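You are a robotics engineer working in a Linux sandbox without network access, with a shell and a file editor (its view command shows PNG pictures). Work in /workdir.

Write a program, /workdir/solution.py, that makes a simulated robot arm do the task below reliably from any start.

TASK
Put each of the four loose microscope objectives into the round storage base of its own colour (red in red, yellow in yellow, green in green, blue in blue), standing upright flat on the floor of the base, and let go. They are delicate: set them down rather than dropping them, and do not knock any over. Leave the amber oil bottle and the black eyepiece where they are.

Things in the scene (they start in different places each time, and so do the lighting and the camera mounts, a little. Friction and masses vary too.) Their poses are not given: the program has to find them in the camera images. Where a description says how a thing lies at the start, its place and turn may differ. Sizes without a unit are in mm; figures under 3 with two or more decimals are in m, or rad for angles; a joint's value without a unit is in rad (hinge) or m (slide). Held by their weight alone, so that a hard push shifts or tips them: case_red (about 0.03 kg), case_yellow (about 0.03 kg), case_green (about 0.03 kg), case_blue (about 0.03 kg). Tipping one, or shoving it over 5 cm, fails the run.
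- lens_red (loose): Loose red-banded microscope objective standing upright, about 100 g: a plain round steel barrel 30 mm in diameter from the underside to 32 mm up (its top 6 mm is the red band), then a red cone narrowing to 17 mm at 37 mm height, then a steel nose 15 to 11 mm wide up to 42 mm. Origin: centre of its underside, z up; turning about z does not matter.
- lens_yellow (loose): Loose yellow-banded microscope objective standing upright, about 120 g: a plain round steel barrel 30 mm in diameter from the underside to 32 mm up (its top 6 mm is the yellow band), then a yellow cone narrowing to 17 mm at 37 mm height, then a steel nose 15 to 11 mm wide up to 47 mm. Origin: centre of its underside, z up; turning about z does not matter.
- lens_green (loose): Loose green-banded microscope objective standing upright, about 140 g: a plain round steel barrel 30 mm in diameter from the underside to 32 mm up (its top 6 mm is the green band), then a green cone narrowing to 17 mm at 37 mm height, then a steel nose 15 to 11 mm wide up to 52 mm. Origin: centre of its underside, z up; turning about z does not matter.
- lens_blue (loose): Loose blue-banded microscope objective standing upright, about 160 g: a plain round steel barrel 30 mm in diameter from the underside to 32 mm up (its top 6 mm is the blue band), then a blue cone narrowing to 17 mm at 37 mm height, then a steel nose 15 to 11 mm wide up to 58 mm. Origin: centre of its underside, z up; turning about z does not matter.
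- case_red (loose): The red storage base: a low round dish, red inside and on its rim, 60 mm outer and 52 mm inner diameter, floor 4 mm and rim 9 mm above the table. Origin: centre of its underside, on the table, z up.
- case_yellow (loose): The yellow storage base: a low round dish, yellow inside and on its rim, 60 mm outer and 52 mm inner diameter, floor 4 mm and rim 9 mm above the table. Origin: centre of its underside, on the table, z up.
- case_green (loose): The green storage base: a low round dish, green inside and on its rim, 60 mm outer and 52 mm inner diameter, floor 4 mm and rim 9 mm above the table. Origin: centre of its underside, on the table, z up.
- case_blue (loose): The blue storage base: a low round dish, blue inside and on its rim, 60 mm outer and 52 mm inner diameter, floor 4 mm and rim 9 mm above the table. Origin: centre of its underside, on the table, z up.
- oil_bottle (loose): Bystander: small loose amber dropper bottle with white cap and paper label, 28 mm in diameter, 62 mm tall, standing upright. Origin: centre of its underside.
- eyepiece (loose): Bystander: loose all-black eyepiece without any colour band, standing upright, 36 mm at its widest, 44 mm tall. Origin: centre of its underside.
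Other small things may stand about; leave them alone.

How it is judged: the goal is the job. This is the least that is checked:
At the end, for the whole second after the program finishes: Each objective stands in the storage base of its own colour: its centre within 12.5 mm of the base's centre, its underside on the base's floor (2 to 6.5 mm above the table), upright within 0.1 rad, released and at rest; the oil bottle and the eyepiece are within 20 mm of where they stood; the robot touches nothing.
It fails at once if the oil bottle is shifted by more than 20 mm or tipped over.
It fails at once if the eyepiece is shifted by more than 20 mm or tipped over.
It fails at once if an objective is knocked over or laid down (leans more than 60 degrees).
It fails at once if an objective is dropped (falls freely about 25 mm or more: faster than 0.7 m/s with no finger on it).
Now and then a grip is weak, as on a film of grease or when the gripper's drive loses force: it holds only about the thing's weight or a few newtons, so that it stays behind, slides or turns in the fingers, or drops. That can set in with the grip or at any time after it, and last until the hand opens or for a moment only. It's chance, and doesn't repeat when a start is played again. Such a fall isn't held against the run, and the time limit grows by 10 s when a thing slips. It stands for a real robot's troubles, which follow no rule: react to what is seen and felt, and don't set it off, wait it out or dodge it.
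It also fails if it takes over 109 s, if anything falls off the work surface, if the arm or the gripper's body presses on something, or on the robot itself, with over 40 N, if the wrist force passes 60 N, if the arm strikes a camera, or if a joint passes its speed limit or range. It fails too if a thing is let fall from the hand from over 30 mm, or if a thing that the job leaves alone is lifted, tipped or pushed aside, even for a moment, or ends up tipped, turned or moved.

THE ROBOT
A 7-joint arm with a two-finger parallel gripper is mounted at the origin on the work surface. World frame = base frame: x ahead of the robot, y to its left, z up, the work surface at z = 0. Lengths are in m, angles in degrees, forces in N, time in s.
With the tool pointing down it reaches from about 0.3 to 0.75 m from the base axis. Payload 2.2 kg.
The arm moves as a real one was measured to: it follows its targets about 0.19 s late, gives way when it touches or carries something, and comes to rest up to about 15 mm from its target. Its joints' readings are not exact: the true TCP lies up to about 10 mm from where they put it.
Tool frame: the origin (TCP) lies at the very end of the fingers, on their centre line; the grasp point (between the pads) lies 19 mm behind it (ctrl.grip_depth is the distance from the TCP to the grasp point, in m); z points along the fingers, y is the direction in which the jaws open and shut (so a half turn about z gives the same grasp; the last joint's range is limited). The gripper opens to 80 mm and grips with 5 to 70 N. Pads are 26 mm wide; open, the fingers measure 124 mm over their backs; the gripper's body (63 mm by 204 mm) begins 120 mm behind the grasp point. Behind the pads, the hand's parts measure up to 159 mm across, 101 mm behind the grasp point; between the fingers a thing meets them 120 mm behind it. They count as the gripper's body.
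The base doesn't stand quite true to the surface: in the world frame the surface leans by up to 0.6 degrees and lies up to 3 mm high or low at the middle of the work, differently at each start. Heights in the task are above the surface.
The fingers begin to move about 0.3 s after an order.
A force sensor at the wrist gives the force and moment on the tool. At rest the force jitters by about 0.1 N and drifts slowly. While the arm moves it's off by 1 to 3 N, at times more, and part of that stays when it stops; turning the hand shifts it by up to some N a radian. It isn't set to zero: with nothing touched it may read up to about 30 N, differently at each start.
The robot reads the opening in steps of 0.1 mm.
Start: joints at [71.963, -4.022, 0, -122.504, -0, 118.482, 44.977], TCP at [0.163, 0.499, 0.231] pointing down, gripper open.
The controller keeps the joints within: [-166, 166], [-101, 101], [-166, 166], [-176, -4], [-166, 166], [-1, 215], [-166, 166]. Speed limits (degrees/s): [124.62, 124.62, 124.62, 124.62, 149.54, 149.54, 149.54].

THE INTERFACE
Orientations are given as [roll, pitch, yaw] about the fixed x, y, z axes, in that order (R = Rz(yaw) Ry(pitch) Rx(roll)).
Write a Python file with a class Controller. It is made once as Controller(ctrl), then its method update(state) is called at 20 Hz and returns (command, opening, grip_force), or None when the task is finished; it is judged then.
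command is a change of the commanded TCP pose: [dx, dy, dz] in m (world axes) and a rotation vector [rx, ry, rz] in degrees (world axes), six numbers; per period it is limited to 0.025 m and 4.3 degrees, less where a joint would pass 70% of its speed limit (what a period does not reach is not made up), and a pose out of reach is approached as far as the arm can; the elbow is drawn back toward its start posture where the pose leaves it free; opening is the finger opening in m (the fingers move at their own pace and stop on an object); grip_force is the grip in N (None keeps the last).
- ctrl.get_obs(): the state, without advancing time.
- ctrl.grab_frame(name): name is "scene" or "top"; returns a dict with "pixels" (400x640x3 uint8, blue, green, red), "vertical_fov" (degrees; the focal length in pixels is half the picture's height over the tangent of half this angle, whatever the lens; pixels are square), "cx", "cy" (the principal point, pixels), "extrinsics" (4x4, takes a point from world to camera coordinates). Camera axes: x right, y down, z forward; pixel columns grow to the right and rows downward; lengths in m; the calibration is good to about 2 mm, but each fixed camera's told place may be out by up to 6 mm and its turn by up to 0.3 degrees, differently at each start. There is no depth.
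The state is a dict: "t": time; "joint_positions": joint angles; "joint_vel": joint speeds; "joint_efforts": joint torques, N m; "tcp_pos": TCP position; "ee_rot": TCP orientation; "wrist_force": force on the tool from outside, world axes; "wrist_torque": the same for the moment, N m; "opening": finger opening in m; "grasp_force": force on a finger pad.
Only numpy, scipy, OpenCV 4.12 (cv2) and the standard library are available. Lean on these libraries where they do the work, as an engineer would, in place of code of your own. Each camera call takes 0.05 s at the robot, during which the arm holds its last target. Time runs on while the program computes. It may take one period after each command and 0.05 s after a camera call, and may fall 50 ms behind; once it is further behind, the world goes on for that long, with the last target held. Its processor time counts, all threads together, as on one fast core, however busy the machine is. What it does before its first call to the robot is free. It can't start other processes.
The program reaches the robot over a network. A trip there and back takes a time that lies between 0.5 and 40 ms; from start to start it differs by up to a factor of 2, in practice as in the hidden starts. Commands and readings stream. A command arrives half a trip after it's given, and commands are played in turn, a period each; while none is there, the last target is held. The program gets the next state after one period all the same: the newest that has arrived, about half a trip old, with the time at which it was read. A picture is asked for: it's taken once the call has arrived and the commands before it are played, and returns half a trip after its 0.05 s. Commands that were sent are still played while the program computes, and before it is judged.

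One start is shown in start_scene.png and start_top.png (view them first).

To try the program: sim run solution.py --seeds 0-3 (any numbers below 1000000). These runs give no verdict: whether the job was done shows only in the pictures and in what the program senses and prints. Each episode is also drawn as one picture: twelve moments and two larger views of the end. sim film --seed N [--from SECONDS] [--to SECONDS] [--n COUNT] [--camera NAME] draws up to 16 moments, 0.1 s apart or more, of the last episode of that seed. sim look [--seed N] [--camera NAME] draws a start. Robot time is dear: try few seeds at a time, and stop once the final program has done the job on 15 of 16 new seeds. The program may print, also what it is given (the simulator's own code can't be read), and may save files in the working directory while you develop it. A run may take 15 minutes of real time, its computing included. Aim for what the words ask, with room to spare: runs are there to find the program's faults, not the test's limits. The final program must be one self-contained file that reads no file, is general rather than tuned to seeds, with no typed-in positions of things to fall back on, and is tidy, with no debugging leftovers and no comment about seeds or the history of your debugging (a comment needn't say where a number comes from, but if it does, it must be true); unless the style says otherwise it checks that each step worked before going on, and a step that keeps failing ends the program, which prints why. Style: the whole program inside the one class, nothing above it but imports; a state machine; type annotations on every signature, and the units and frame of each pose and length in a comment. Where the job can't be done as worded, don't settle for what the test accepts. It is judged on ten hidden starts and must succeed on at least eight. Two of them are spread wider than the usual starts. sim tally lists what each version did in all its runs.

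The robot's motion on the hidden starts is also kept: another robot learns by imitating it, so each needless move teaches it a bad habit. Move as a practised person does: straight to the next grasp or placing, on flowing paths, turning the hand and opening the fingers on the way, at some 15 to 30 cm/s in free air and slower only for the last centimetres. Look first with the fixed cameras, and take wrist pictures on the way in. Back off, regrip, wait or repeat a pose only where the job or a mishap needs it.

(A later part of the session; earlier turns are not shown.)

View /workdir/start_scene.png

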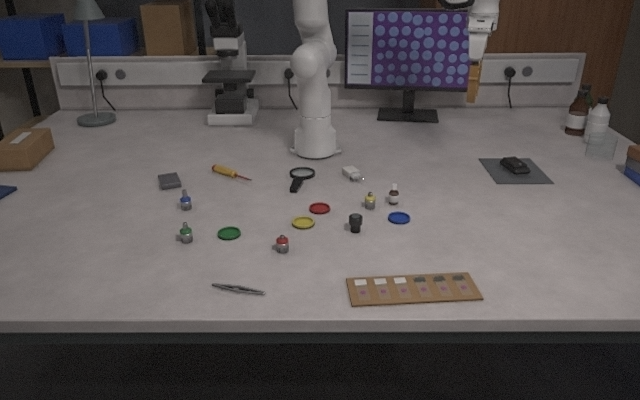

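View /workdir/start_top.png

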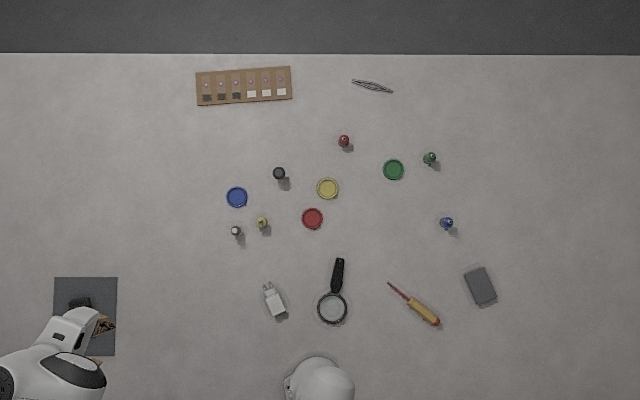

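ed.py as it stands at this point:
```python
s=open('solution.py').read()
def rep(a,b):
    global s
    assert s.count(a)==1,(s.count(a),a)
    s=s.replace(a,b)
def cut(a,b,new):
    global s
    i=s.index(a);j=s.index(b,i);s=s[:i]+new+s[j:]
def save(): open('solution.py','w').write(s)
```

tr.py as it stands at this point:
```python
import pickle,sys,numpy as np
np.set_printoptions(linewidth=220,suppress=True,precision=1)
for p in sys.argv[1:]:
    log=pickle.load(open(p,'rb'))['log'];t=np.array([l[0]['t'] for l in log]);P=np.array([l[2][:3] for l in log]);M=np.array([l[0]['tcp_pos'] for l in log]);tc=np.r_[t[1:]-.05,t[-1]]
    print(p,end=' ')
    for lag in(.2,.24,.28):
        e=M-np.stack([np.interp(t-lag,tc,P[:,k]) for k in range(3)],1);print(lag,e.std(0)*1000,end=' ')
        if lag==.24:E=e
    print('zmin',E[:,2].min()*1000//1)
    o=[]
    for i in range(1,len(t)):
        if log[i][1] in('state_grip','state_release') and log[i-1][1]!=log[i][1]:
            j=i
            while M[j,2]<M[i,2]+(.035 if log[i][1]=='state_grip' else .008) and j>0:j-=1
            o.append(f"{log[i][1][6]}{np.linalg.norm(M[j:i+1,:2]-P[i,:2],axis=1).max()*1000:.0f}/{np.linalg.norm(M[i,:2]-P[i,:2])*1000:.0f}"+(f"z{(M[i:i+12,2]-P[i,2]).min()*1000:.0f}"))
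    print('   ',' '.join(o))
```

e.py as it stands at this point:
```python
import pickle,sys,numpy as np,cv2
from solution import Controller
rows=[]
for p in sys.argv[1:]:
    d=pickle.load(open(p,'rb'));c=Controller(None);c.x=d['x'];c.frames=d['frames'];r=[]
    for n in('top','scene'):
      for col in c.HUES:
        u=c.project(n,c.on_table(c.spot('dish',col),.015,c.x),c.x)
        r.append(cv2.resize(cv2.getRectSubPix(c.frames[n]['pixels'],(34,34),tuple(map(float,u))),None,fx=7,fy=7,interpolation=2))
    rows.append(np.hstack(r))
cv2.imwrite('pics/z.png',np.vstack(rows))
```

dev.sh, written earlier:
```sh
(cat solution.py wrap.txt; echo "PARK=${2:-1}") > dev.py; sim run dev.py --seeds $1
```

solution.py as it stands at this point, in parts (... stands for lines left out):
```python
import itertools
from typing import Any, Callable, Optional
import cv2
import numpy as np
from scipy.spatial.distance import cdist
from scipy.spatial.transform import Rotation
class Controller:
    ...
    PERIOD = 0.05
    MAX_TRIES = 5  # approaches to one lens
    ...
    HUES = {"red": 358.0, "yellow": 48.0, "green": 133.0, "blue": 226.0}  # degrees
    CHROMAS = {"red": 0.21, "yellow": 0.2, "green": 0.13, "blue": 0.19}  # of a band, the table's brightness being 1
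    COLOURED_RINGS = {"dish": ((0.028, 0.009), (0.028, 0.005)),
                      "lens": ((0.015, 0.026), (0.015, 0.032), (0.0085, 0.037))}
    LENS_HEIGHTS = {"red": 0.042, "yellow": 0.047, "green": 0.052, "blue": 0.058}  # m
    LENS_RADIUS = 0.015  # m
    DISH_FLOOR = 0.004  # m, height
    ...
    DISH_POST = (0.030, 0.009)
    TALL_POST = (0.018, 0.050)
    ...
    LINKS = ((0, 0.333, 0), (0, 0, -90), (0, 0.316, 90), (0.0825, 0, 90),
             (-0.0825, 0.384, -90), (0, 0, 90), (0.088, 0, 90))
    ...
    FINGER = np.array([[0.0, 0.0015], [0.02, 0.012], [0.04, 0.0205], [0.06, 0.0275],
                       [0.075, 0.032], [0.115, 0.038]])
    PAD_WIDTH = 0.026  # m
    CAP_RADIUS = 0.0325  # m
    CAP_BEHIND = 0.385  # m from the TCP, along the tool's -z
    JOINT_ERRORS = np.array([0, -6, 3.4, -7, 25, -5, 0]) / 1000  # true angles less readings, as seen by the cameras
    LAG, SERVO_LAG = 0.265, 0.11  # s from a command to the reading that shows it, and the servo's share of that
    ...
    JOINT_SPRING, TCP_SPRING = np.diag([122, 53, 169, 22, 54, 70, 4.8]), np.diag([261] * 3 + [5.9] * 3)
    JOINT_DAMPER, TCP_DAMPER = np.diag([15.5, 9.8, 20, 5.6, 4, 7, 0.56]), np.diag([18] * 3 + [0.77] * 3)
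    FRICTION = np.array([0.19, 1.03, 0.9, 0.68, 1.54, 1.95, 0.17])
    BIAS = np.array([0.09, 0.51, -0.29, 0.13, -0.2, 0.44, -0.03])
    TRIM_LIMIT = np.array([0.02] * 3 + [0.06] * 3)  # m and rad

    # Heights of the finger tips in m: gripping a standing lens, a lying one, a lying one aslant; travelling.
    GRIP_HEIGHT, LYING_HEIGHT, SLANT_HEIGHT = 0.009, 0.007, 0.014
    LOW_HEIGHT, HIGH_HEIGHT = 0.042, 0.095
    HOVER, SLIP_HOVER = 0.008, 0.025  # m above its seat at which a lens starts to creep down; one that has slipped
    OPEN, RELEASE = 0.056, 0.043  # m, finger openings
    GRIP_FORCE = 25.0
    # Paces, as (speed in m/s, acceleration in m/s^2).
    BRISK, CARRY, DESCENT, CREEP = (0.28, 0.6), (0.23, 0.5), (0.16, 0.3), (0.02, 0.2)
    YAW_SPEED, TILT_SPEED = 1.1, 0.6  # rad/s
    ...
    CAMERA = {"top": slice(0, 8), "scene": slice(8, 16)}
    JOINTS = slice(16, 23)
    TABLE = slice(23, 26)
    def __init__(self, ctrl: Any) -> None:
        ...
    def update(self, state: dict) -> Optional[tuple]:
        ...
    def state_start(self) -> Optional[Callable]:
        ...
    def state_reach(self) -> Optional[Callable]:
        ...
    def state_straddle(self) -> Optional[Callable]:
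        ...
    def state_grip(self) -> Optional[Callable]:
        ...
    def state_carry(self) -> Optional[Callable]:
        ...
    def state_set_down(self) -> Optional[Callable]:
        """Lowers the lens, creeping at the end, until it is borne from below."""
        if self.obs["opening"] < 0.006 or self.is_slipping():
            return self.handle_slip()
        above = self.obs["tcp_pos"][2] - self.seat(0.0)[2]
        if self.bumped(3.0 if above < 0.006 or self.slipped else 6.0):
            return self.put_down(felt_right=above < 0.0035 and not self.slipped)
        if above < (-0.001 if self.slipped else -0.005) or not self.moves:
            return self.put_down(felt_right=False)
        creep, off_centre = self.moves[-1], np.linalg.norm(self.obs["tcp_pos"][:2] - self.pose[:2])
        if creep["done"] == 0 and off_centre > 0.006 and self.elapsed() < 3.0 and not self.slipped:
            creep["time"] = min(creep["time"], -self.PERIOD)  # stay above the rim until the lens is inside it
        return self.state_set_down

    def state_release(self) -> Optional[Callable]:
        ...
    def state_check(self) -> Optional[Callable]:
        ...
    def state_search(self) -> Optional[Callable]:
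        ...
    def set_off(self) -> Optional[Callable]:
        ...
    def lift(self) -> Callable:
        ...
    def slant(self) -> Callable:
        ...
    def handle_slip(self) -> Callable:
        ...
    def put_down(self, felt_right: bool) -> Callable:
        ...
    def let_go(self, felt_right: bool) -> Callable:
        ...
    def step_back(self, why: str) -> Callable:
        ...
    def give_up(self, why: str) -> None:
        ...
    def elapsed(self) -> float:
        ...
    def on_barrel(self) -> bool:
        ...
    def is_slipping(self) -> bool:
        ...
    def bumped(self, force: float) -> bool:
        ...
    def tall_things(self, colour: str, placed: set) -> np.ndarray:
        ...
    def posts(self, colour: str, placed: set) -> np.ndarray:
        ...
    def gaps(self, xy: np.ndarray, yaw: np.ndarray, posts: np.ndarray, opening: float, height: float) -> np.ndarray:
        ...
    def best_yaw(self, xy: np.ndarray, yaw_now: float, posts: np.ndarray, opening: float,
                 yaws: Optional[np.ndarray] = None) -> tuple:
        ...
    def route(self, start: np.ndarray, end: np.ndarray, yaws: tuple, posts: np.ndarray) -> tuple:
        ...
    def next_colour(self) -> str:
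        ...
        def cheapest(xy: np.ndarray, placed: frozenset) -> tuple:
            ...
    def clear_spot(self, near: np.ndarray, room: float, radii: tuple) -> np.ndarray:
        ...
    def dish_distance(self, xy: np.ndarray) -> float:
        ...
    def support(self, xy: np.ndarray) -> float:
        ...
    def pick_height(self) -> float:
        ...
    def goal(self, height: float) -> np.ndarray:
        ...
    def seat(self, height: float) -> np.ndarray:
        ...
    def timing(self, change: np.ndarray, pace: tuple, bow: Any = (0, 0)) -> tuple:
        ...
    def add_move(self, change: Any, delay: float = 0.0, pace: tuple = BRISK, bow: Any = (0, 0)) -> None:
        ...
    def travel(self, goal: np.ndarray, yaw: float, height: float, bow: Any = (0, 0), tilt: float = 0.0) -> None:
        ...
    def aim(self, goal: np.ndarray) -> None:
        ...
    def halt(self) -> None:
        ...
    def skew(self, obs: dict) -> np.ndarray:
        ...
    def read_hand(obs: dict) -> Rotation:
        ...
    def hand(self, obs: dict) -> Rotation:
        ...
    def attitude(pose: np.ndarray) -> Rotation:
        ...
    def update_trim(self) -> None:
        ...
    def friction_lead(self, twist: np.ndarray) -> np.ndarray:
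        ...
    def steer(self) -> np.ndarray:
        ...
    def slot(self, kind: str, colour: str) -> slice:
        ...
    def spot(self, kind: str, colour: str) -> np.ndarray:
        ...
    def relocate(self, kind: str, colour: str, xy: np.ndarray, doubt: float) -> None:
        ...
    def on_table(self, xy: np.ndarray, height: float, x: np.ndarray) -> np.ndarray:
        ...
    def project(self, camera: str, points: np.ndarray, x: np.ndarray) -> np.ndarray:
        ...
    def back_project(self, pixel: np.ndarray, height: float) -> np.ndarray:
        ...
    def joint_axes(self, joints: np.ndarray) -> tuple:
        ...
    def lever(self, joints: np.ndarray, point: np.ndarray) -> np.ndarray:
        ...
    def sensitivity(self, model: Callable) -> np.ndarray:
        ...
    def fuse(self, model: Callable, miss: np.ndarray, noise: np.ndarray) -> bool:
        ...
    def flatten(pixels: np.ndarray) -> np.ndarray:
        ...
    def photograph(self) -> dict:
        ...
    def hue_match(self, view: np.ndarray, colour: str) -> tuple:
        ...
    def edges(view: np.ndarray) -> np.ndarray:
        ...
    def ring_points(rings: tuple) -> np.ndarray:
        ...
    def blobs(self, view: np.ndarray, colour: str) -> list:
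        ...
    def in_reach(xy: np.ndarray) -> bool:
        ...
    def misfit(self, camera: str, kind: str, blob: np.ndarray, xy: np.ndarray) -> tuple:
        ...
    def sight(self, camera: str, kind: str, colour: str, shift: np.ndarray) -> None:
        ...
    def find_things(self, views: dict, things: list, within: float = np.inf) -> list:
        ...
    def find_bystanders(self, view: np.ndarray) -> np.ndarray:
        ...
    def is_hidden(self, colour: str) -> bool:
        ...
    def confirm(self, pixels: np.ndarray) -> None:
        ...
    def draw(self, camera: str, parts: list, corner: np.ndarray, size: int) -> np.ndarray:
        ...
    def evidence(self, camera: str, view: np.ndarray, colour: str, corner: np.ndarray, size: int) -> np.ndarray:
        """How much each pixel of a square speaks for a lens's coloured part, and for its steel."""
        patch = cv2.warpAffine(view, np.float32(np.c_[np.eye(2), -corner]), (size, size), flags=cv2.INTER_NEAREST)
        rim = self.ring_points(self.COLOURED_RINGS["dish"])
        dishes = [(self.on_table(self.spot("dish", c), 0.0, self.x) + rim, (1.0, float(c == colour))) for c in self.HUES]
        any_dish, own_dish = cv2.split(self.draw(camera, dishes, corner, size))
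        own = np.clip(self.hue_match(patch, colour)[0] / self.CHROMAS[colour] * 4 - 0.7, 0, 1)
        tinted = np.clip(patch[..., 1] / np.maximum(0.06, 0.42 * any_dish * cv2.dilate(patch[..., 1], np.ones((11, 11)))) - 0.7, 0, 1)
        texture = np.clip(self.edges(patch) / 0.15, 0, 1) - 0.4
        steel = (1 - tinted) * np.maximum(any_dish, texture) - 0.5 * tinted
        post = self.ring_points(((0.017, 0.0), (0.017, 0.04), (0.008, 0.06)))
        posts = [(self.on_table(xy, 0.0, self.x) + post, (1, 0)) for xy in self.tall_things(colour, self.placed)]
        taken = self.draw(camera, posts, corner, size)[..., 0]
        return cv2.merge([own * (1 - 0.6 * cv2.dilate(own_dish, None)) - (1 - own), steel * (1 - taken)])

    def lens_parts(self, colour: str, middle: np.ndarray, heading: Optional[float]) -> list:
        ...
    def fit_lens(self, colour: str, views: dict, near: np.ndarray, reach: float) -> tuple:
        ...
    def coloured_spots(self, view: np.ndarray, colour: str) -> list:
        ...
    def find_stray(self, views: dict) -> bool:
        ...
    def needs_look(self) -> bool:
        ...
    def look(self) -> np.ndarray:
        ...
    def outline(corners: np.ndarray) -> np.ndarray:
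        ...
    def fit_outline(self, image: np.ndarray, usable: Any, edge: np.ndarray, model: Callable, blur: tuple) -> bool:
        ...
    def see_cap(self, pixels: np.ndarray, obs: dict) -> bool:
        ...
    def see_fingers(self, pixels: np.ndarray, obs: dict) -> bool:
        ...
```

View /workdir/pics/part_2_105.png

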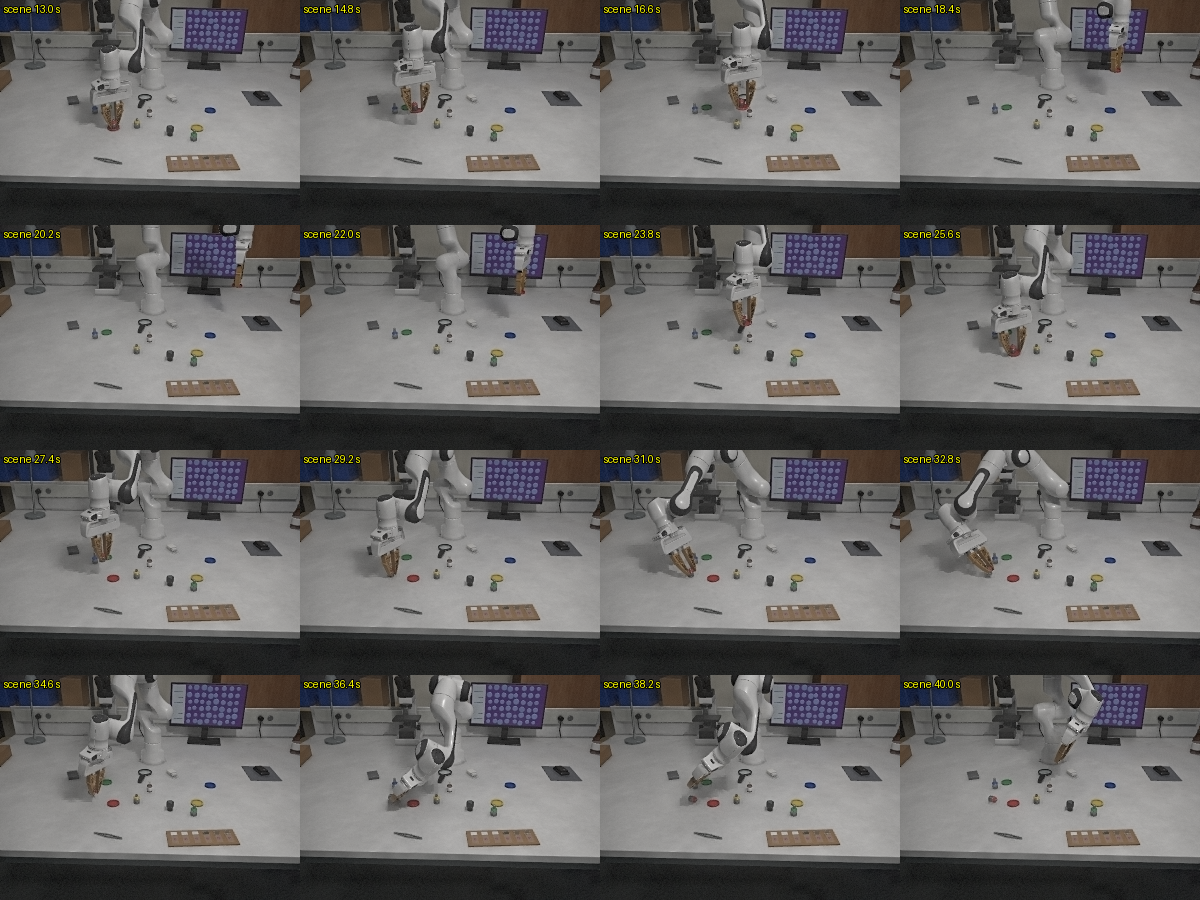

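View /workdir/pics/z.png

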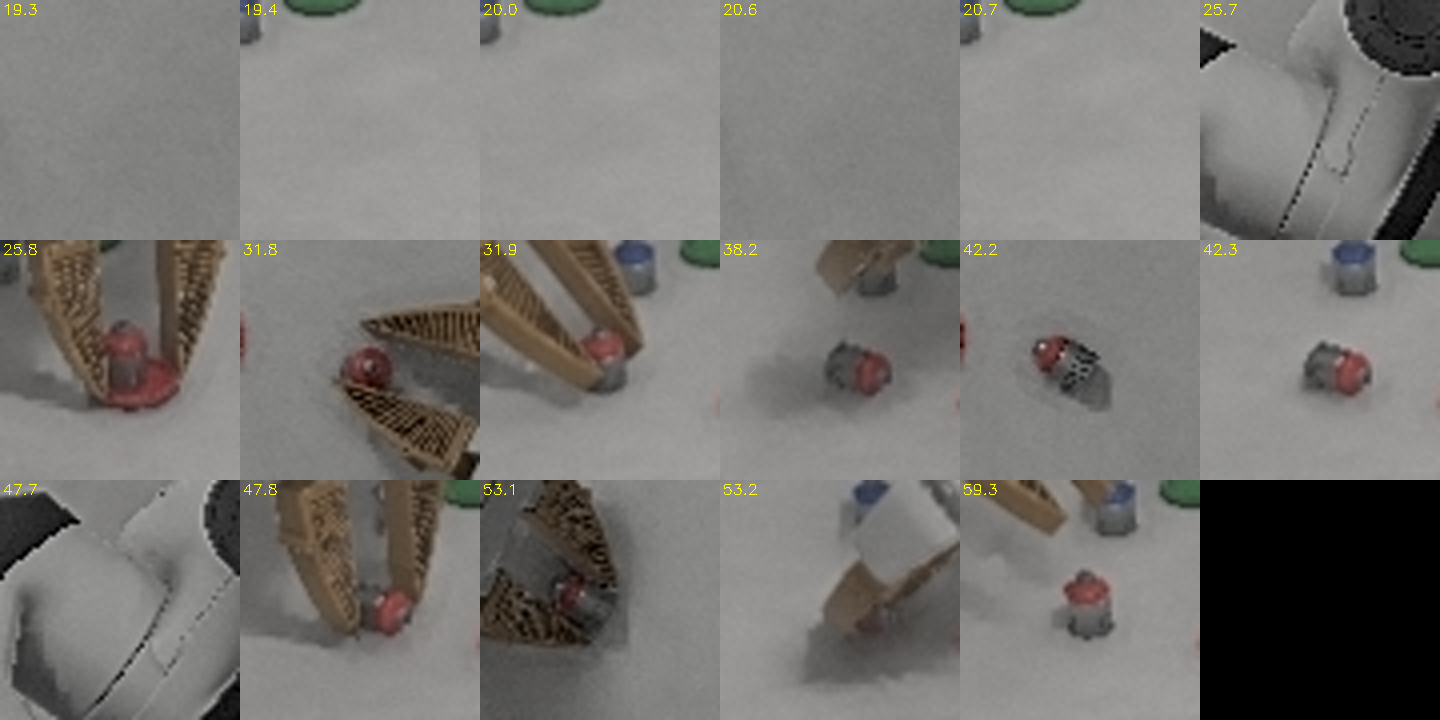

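```bash
cd /workdir && cat > p.py <<'E'
from ed import *
rep("SLANT_HEIGHT = 0.009, 0.007, 0.014","SLANT_HEIGHT = 0.014, 0.007, 0.014")
rep("HIGH_HEIGHT = 0.042, 0.095","HIGH_HEIGHT = 0.046, 0.098")
rep('''        if above < (-0.001 if self.slipped else -0.005) or not self.moves:
''','''        over_rim = self.obs["tcp_pos"][2] - self.goal(self.DISH_POST[1])[2]  # lower, the opening fingers would catch it
        if above < (-0.001 if self.slipped else -0.005) or (self.site == "dish" and over_rim < 0.003) or not self.moves:
''')
rep('''        steel = (1 - tinted) * np.maximum(any_dish, texture) - 0.5 * tinted
''','''        steel = (1 - tinted) * np.maximum(any_dish * cv2.dilate(tinted, np.ones((17, 17))), texture) - 0.5 * tinted
''')
save()
E
python3 p.py; cat t3.py; cat t4.py; ls old | wc -l
```

```text
import pickle,sys,numpy as np,cv2
from solution import Controller
np.set_printoptions(linewidth=200,suppress=True,precision=0)
for p in sys.argv[1:]:
    d=pickle.load(open(p,'rb'));c=Controller(None);c.x=d['x'];c.frames=d['frames'];v={n:c.flatten(f['pixels']) for n,f in c.frames.items()}
    first={n:c.flatten(f['pixels']) for n,f,a,b in d['pics'][:2]}
    c.placed=set(c.HUES)
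    for col in c.HUES:
        xy=c.spot('dish',col);o=[]
        for vv,r in ((v,.04),({'scene':v['scene']},.012),(first,.04),({'scene':first['scene']},.012)):
            f=c.fit_lens(col,vv,xy,r);o.append(f"{f[0]:.2f} {(f[1]-xy)*1000} {f[2] and round(f[2],1)}")
        print(col,' | '.join(o))
import pickle,glob,numpy as np,time
from solution import Controller
np.set_printoptions(linewidth=200,suppress=True,precision=3)
class F:
    def grab_frame(s,n):return s.f[n]
d=pickle.load(open(glob.glob('runs/27427*')[0],'rb'));f=F();f.f={n:fr for n,fr,a,b in d['pics'][:2]};c=Controller(f);c.update(d['log'][0][0]);f.f=d['frames'];c.moves=[];c.colour='yellow';c.state_search();print(c.spot('lens','yellow'),np.degrees(c.heading),c.spot('dish','yellow'))
H=[]
for p in sorted(glob.glob('data/cap*')):
    fr,s=pickle.load(open(p,'rb'));f.f={n:x[0] for n,x in fr.items()};c=Controller(f);c.update(s);o=[]
    for k in range(4):
        t=time.time();col=c.next_colour();t=time.time()-t;P=c.posts(col,c.placed);a,b=c.spot('lens',col),c.spot('dish',col);y0,_=c.best_yaw(a,c.pose[3],P,c.OPEN);y1,_=c.best_yaw(b,y0,P,c.RELEASE);h,bow=c.route(a,b,(y0,y1),P)
        g=lambda xy,y,op:c.gaps(xy,np.array(y),P[np.linalg.norm(P[:,:2]-xy,axis=1)>.02],op,.009)*1000
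        o.append(f"{'HIGH' if h>.05 else round(np.linalg.norm(bow)*1000)}/{np.linalg.norm(a-b)*1000:.0f} y{np.degrees(y0):.0f},{np.degrees(y1):.0f} g{g(a,y0,c.OPEN):.0f},{g(b,y1,c.RELEASE):.0f}"+(f" {t:.3f}" if k==0 else ''));c.placed.add(col);c.pose[:2]=b;c.pose[3]=y1
    print(' | '.join(o))
16
```

```bash
cd /workdir && python3 t3.py runs/*; sed -i 's#runs/27427#old/27427#' t4.py; python3 t4.py | head -8
```

```text
red 0.37 [0. 2.] None | 0.55 [-2.  2.] None | 0.03 [17. 39.] -1.9 | 0.08 [-3. 11.] 0.0
yellow 0.41 [-1.  3.] None | 0.56 [-5.  2.] None | 0.01 [16.  1.] None | 0.04 [-4. 11.] 0.0
green 0.41 [ 0. -1.] None | 0.64 [-2. -1.] None | 0.02 [  9. -40.] 2.1 | 0.08 [ 11. -12.] -0.5
blue 0.35 [-2.  1.] None | 0.52 [-4.  0.] None | -0.01 [15.  5.] None | -0.00 [ 11. -12.] 0.0
red 0.35 [ 0. -2.] None | 0.56 [-1. -1.] None | 0.03 [22. 33.] -2.1 | 0.07 [  4. -12.] 0.0
yellow 0.25 [ 1. -2.] None | 0.44 [-2. -3.] None | 0.00 [ 23. -10.] None | 0.03 [  5. -12.] 0.0
green 0.38 [ 1. -4.] None | 0.57 [-1. -4.] None | 0.02 [20.  2.] None | 0.05 [5. 9.] 0.0
blue 0.38 [-4. -3.] None | 0.55 [-7. -3.] None | -0.01 [15. -6.] None | 0.05 [  7. -12.] -0.5
red 0.36 [-3. -6.] None | 0.55 [-4. -7.] None | 0.08 [24. -6.] 3.0 | 0.11 [-12.  11.] 0.0
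yellow 0.35 [-2. -3.] None | 0.54 [-6. -2.] None | 0.01 [ 15. -11.] None | 0.05 [ -8. -12.] 0.0
green 0.34 [-3. -7.] None | 0.55 [-4. -6.] None | 0.03 [20.  6.] None | 0.07 [ 11. -12.] 0.0
blue 0.33 [-3.  0.] None | 0.47 [-4. -3.] None | 0.01 [20. -6.] None | 0.02 [ -5. -12.] 0.0
[0.48  0.166] -70.0 [0.533 0.256]
42/209 y57,52 g26,57 0.024 | 40/666 y17,17 g98,42 | 0/193 y17,17 g63,66 | HIGH/642 y17,17 g173,35
15/189 y57,37 g59,38 0.024 | 60/417 y17,17 g73,54 | 90/565 y17,17 g57,35 | 0/347 y17,17 g23,28
0/124 y72,67 g44,68 0.025 | 0/283 y37,37 g27,59 | 0/210 y-33,-33 g20,106 | HIGH/499 y-33,-13 g133,98
HIGH/525 y72,22 g29,70 0.022 | 20/360 y22,12 g24,18 | 76/237 y-3,-3 g18,30 | 0/268 y-3,-3 g85,83
0/610 y17,17 g42,66 0.026 | 29/244 y17,17 g106,38 | 0/246 y17,17 g32,31 | 0/411 y17,17 g27,64
50/497 y72,42 g138,86 0.024 | 0/301 y62,32 g20,82 | HIGH/269 y32,32 g30,49 | 0/111 y32,17 g37,127
HIGH/608 y72,17 g137,67 0.024 | 0/215 y17,17 g71,85 | 5/121 y17,17 g34,39 | 0/286 y17,17 g110,105
```

```bash
cd /workdir && mv runs/* old/; bash dev.sh 105-107; python3 tr.py runs/*
```

```text
seed 105: ran (37.11 s, 1.13 s of it while the program computed)
  peaks (forces smoothed over 0.04 s; joint_speed as a share of its limit): {'wrist_N': 4.63, 'joint_speed': 0.42}
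  printed:
    All four objectives stand in their bases.
    
     8.5 put r [ 1.4 -0.  -0.1] hold [-1.2  0.  12.9] True fit r1 0.58 [-2. -1.] 
     15.3 put y [ 0.6 -1.6  0.3] hold [-2.7 -0.  13.7] True fit y1 0.30 [-3.  0.] 
     24.0 put g [ 0.6 -2.6 -0.2] hold [ 0. -0. 14.] True fit y1 0.54 [-6. -2.] fit g1 0.38 [-12.  11.]-30 
     32.1 put b [ 0.8 -2.1  0.8] hold [-1.4 -0.  15.6] True fit g1 0.52 [-5. -6.] fit b1 0.42 [-3. -2.]
    end 33.4 tries [1, 1, 1, 1] rejected 0 {'r': '0.36 [-2. -1.]  dish 1', 'y': '0.35 [-3. -3.]  dish 1', 'g': '0.32 [-3. -7.]  dish 2', 'b': '0.30 [-3. -2.]  dish 1'}
    /workdir/runs/28026_27180.pkl
seed 106: ran (36.35 s, 1.12 s of it while the program computed)
  peaks (forces smoothed over 0.04 s; joint_speed as a share of its limit): {'wrist_N': 4.27, 'joint_speed': 0.39}
  printed:
    All four objectives stand in their bases.
    
     8.2 put b [ 2.1  0.6 -1.6] hold [-1.3  0.  12. ] True fit b1 0.49 [-5.  1.] 
     14.7 put y [0.  0.8 0.8] hold [-0.6 -0.  15.5] True fit y1 0.57 [-4.  0.] 
     21.6 put g [ 1.9 -2.1 -1.1] hold [-1.7 -0.  14.1] True fit g1 0.60 [-2. -1.] 
     29.3 put r [ 1.5 -0.8 -0.8] hold [-1.   0.  15.4] True fit r1 0.55 [ 1. -3.]
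    end 30.5 tries [1, 1, 1, 1] rejected 0 {'r': '0.35 [ 2. -3.]  dish 1', 'y': '0.38 [-3. -1.]  dish 1', 'g': '0.37 [ 0. -3.]  dish 1', 'b': '0.34 [-2. -1.]  dish 2'}
    /workdir/runs/28024_28594.pkl
seed 107: ran (35.52 s, 1.05 s of it while the program computed)
  peaks (forces smoothed over 0.04 s; joint_speed as a share of its limit): {'wrist_N': 4.81, 'joint_speed': 0.43}
  printed:
    All four objectives stand in their bases.
    
     7.9 put r [ 2.  -0.9 -0.3] hold [-0.9  0.  12.7] True fit r1 0.56 [1. 0.] 
     14.2 put y [0.1 0.  0.5] hold [-0.3  0.  15.2] True fit y1 0.53 [-4.  0.] 
     20.6 put b [ 0.1 -1.4  0.4] hold [-0.1 -0.  15.2] True fit b1 0.39 [-7. -1.] 
     28.6 put g [-1.4 -0.6  0.1] hold [-0.5 -0.  13.6] True fit g1 0.45 [-7. -2.]
    end 29.8 tries [1, 1, 1, 1] rejected 0 {'r': '0.37 [ 5. -1.]  dish 2', 'y': '0.33 [-3.  0.]  dish 0', 'g': '0.30 [-5. -1.]  dish 2', 'b': '0.29 [-6. -1.]  dish 1'}
    /workdir/runs/28020_8405.pkl
seed 105 drawn, picture: /workdir/pics/film_43_105.png
seed 106 drawn, picture: /workdir/pics/film_43_106.png
seed 107 drawn, picture: /workdir/pics/film_43_107.png
3 run
runs/28020_8405.pkl 0.2 [6.  5.2 4.8] 0.24 [2.9 2.2 3.1] 0.28 [2.7 2.8 2.8] zmin -6.0
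    g3/3z-2 r2/2z-0 g4/2z-0 r1/0z-0 g3/1z0 r3/1z-0 g2/2z-1 r2/1z-0
runs/28024_28594.pkl 0.2 [6.1 5.7 4.9] 0.24 [2.8 2.5 3.1] 0.28 [1.9 2.6 2.7] zmin -7.0
    g2/2z-3 r2/2z-0 g2/2z1 r3/1z-0 g3/3z-0 r2/2z-0 g5/3z1 r2/2z-0
runs/28026_27180.pkl 0.2 [5.9 8.6 5.3] 0.24 [3.1 4.2 3.3] 0.28 [1.6 2.1 2.5] zmin -9.0
    g3/3z-3 r2/2z-0 g3/3z-1 r2/1z-0 g2/2z-0 r2/2z-0 g2/2z1 r4/2z-0
```

```bash
cd /workdir && cat > w.py <<'E'
import pickle,glob,numpy as np
n=0
for p in sorted(glob.glob('old/*.pkl')+glob.glob('runs/*')):
    log=pickle.load(open(p,'rb'))['log'];seg=[];segs=[]
    for l in log:
        if l[1] in('state_carry','state_set_down') and l[4]==0:seg.append(l)
        elif seg:segs.append(seg);seg=[]
    for s in segs:
        n+=1;g=np.array([l[0]['grasp_force'] for l in s]);o=np.array([l[0]['opening'] for l in s])*1000
        if g.min()<.92*g.max() or np.ptp(o)>.45:print(p,s[0][5],round(s[0][0]['t'],1),'g',g[::4].round(0)[:24],'o',o.min().round(1),o.max().round(1))
print(n)
E
python3 w.py
```

```text
old/26279_5317.pkl blue 29.5 g [25. 25. 25. 12.] o 27.3 27.5
old/26826_3369.pkl red 30.1 g [25. 12. 12. 12. 12. 12. 12. 12. 12. 12. 12. 12. 12.] o 27.4 27.6
old/27046_13188.pkl red 5.5 g [25. 25. 25. 25. 25. 25. 25. 25. 25. 25. 25. 25. 25. 25. 25. 25. 25. 25.] o 26.1 27.4
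old/27052_10418.pkl green 19.2 g [25. 25. 25. 25. 25. 25. 25. 25.] o 26.2 27.3
old/27052_10418.pkl green 24.1 g [25. 21. 21. 21. 21. 21. 21. 21. 21. 21. 21. 21. 21. 21. 21.] o 26.5 26.8
old/27061_23190.pkl yellow 4.1 g [25.  3.  3.  3.  3.  3.  3.  3.  3.] o 27.4 29.1
old/27061_23190.pkl red 22.3 g [25.  6.  6.  6.  6.  6.  6.  6.  6.] o 26.1 28.3
old/27427_14968.pkl yellow 5.0 g [25. 25. 25. 25. 25.  0.  0.  0.] o 7.7 44.0
old/27460_27187.pkl blue 4.9 g [25. 25. 25. 25. 25.  0.  0.  0.] o 9.3 43.8
old/27460_27187.pkl blue 25.3 g [25. 25. 25. 25. 25. 25. 25. 25. 25. 25. 25.] o 26.5 27.4
old/27460_27187.pkl red 30.9 g [25. 25. 25. 25. 25.  0.  0.  0.] o 6.9 43.6
old/27460_27187.pkl yellow 61.7 g [25.  8.  8.  8.  8.  8.  8.] o 26.5 28.2
old/27878_27180.pkl red 5.9 g [25.  7.  7.  7.  7.  7.  7.  7.] o 27.1 28.3
old/27878_27180.pkl red 10.6 g [25. 19. 18. 18. 18. 18. 18. 18. 18. 18. 18. 18. 18. 18. 19.] o 26.8 27.4
runs/28024_28594.pkl green 18.2 g [25. 25. 25. 25. 25. 25. 25. 25. 25. 25. 25. 25. 25. 25. 25. 25. 25.] o 26.0 27.1
101
```

```bash
cd /workdir && mv runs/* old/; bash dev.sh 106,108 1 2; sim tally | tail -3
```

```text
seed 106: ran (51.01 s, 1.62 s of it while the program computed)
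  peaks (forces smoothed over 0.04 s; joint_speed as a share of its limit): {'wrist_N': 9.88, 'joint_speed': 0.39}
  printed:
    blue: the lens is slipping; putting it down
    blue: the lens is not seen standing where it should; looking again
    green: the lens is slipping; putting it down
    All four objectives stand in their bases.
    
     6.5 put b [-0.  -0.  33.4] hold [-1.3  0.  12. ] False fit b1 0.40 [8. 9.] fit b2 0.02 [18. -4.] fit b2 0.38 [-2. -4.] 
     17.6 put b [ 1.2 -0.2 -0.8] hold [-0.6  0.  11.8] True fit b1 0.45 [-5.  3.] 
     24.6 put y [-0.4  0.9  0.8] hold [-0.3 -0.  14.4] True fit y1 0.53 [-4.  0.] 
     29.8 put g [ 0.   0.  31.5] hold [-1.3 -0.  14. ] False fit g1 0.54 [-3.  2.] 
     36.2 put g [ 2.4 -1.4 -0.9] hold [-0.7 -0.  12.6] True fit g1 0.58 [ 0. -2.] 
     43.9 put r [ 1.6 -0.8 -0.8] hold [-1.2  0.  15.4] True fit r1 0.53 [ 1. -3.]
    end 45.1 tries [1, 1, 2, 2] rejected 0 {'r': '0.34 [ 2. -3.]  dish 1', 'y': '0.38 [-4. -1.]  dish 1', 'g': '0.36 [ 2. -3.]  dish 2', 'b': '0.31 [-3.  2.]  dish 1'}
    /workdir/runs/28119_28594.pkl
seed 108: ran (54.63 s, 1.92 s of it while the program computed)
  peaks (forces smoothed over 0.04 s; joint_speed as a share of its limit): {'wrist_N': 5.69, 'joint_speed': 0.4}
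  printed:
    red: the lens is slipping; putting it down
    red: the lens has slipped out of the fingers; looking again
    green: the lens is slipping; putting it down
    green: the lens has slipped out of the fingers; looking again
    All four objectives stand in their bases.
    fit r2 0.03 [ 15. -37.]110 fit r2 0.43 [ 2. -1.] 
     17.4 put r [-0.1  0.8  2. ] hold [-0.4  0.  11.1] True fit r1 0.53 [-5.  0.] 
     25.3 put y [-1.6 -3.6  1.5] hold [-0.1  0.  14.4] True fit y1 0.46 [-8. -3.] fit g2 0.29 [21. 39.]10 fit g2 0.50 [-2. -1.] 
     41.0 put g [ 1.3  0.1 -0.4] hold [-0.6  0.  12.1] True fit g1 0.57 [-4.  2.] 
     48.2 put b [-1.2 -1.9 -1.2] hold [-0.2 -0.  14.6] True fit b1 0.41 [-4. -4.]
    end 49.5 tries [2, 1, 2, 1] rejected 0 {'r': '0.33 [-3.  1.]  dish 0', 'y': '0.30 [-7. -4.]  dish 1', 'g': '0.39 [-3.  3.]  dish 1', 'b': '0.31 [-20.  -4.]  dish 2'}
    /workdir/runs/28121_3513.pkl
seed 106 drawn, picture: /workdir/pics/film_45_106.png
seed 108 drawn, picture: /workdir/pics/film_45_108.png
2 run
version 10, dev.py: 3 runs, on seeds 105-107; peak wrist force 5 N, highest fall 0 mm, largest shift of a thing to be left alone 0 mm
version 11, dev.py: 2 runs, on seeds 106,108; peak wrist force 10 N, highest fall 25 mm, largest shift of a thing to be left alone 0 mm
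The program as it stands hasn't run.
```

```bash
cd /workdir && python3 e.py runs/*; python3 tr.py runs/*
```

View /workdir/pics/z.png

```text
runs/28119_28594.pkl 0.2 [6.8 5.8 4.8] 0.24 [3.4 2.7 3.2] 0.28 [2.4 2.8 3.1] zmin -6.0
    g2/2z-3 r115/6z-2 g3/3z-3 r1/1z-0 g2/1z-0 r3/1z-0 g3/3z-0 r104/6z-1 g4/3z-3 r3/2z-0 g5/3z1 r2/2z-0
runs/28121_3513.pkl 0.2 [6.9 9.3 4.9] 0.24 [3.7 4.2 3. ] 0.28 [1.8 2.6 2.6] zmin -8.0
    g3/3z-2 g3/2z-3 r2/1z-0 g2/2z-0 r5/4z0 g3/2z0 g3/2z-2 r2/2z-0 g4/2z0 r3/2z-0
```

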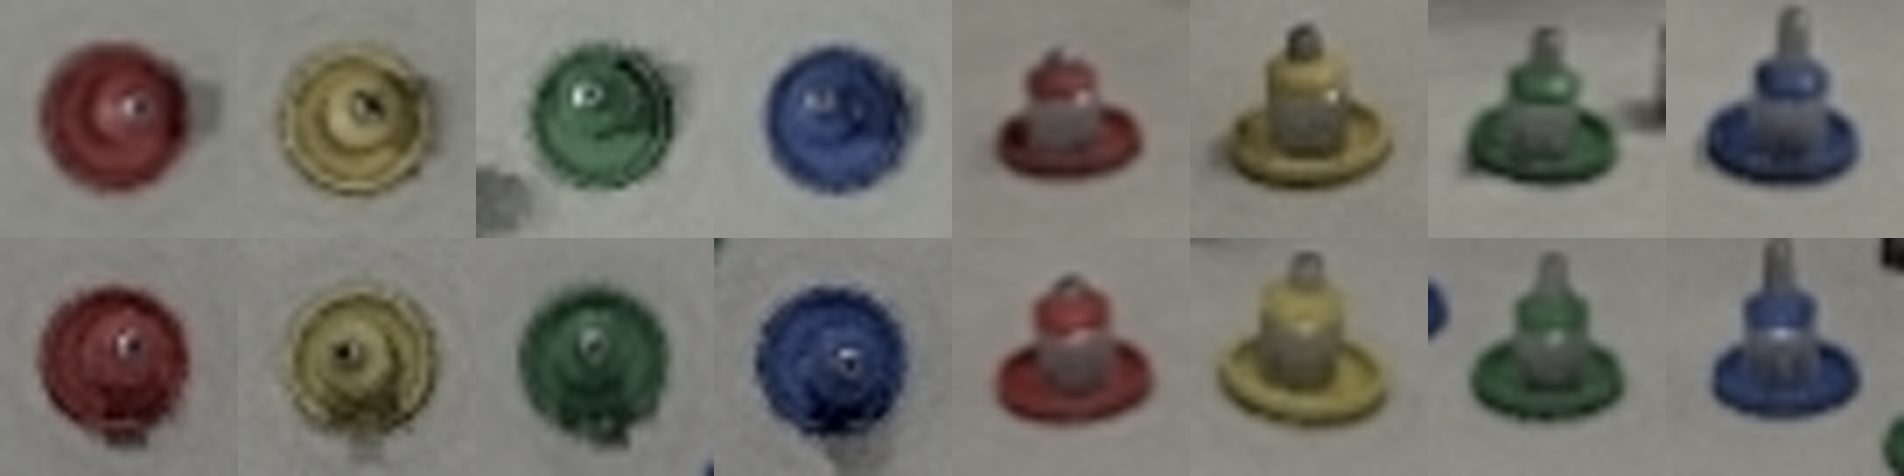

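```bash
cd /workdir && cat > t5.py <<'E'
import pickle,sys,numpy as np,cv2
from solution import Controller
np.set_printoptions(linewidth=200,suppress=True,precision=2)
d=pickle.load(open('runs/28121_3513.pkl','rb'));c=Controller(None);c.x=d['x'];c.frames=d['frames'];v={n:c.flatten(f['pixels']) for n,f in c.frames.items()};c.placed=set(c.HUES)
rows=[]
for col in('blue','green'):
  xy=c.spot('dish',col);r=[]
  for n in v:
    print(col,n,[round(float(c.fit_lens(col,{n:v[n]},xy+[dx/1000,-.004 if col=='blue' else .003],.0006)[0]),2) for dx in range(-26,10,3)])
    m=c.on_table(xy,.019,c.x);ce=c.project(n,m,c.x);e=c.evidence(n,v[n],col,ce.round()-20,41);s=c.draw(n,c.lens_parts(col,m,None),ce-20,41);p=(ce.round()-20).astype(int)
    r+=[c.frames[n]['pixels'][p[1]:p[1]+41,p[0]:p[0]+41]]+[cv2.cvtColor(np.uint8(np.clip(a*100+128,0,255)),8) for a in (e[...,0],e[...,1],s[...,0]-s[...,1])]
  rows.append(np.hstack(r))
cv2.imwrite('pics/z.png',cv2.resize(np.vstack(rows),None,fx=5,fy=5,interpolation=0))
E
python3 t5.py
```

View /workdir/pics/z.png

```text
blue top [0.1, 0.19, 0.21, 0.17, 0.11, 0.13, 0.14, 0.14, 0.13, 0.11, 0.09, 0.07]
blue scene [0.32, 0.34, 0.37, 0.39, 0.4, 0.4, 0.4, 0.4, 0.39, 0.37, 0.34, 0.29]
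green top [0.02, 0.08, 0.11, 0.09, 0.08, 0.08, 0.1, 0.12, 0.14, 0.13, 0.13, 0.11]
green scene [0.52, 0.52, 0.51, 0.49, 0.46, 0.53, 0.56, 0.57, 0.56, 0.53, 0.5, 0.44]
```

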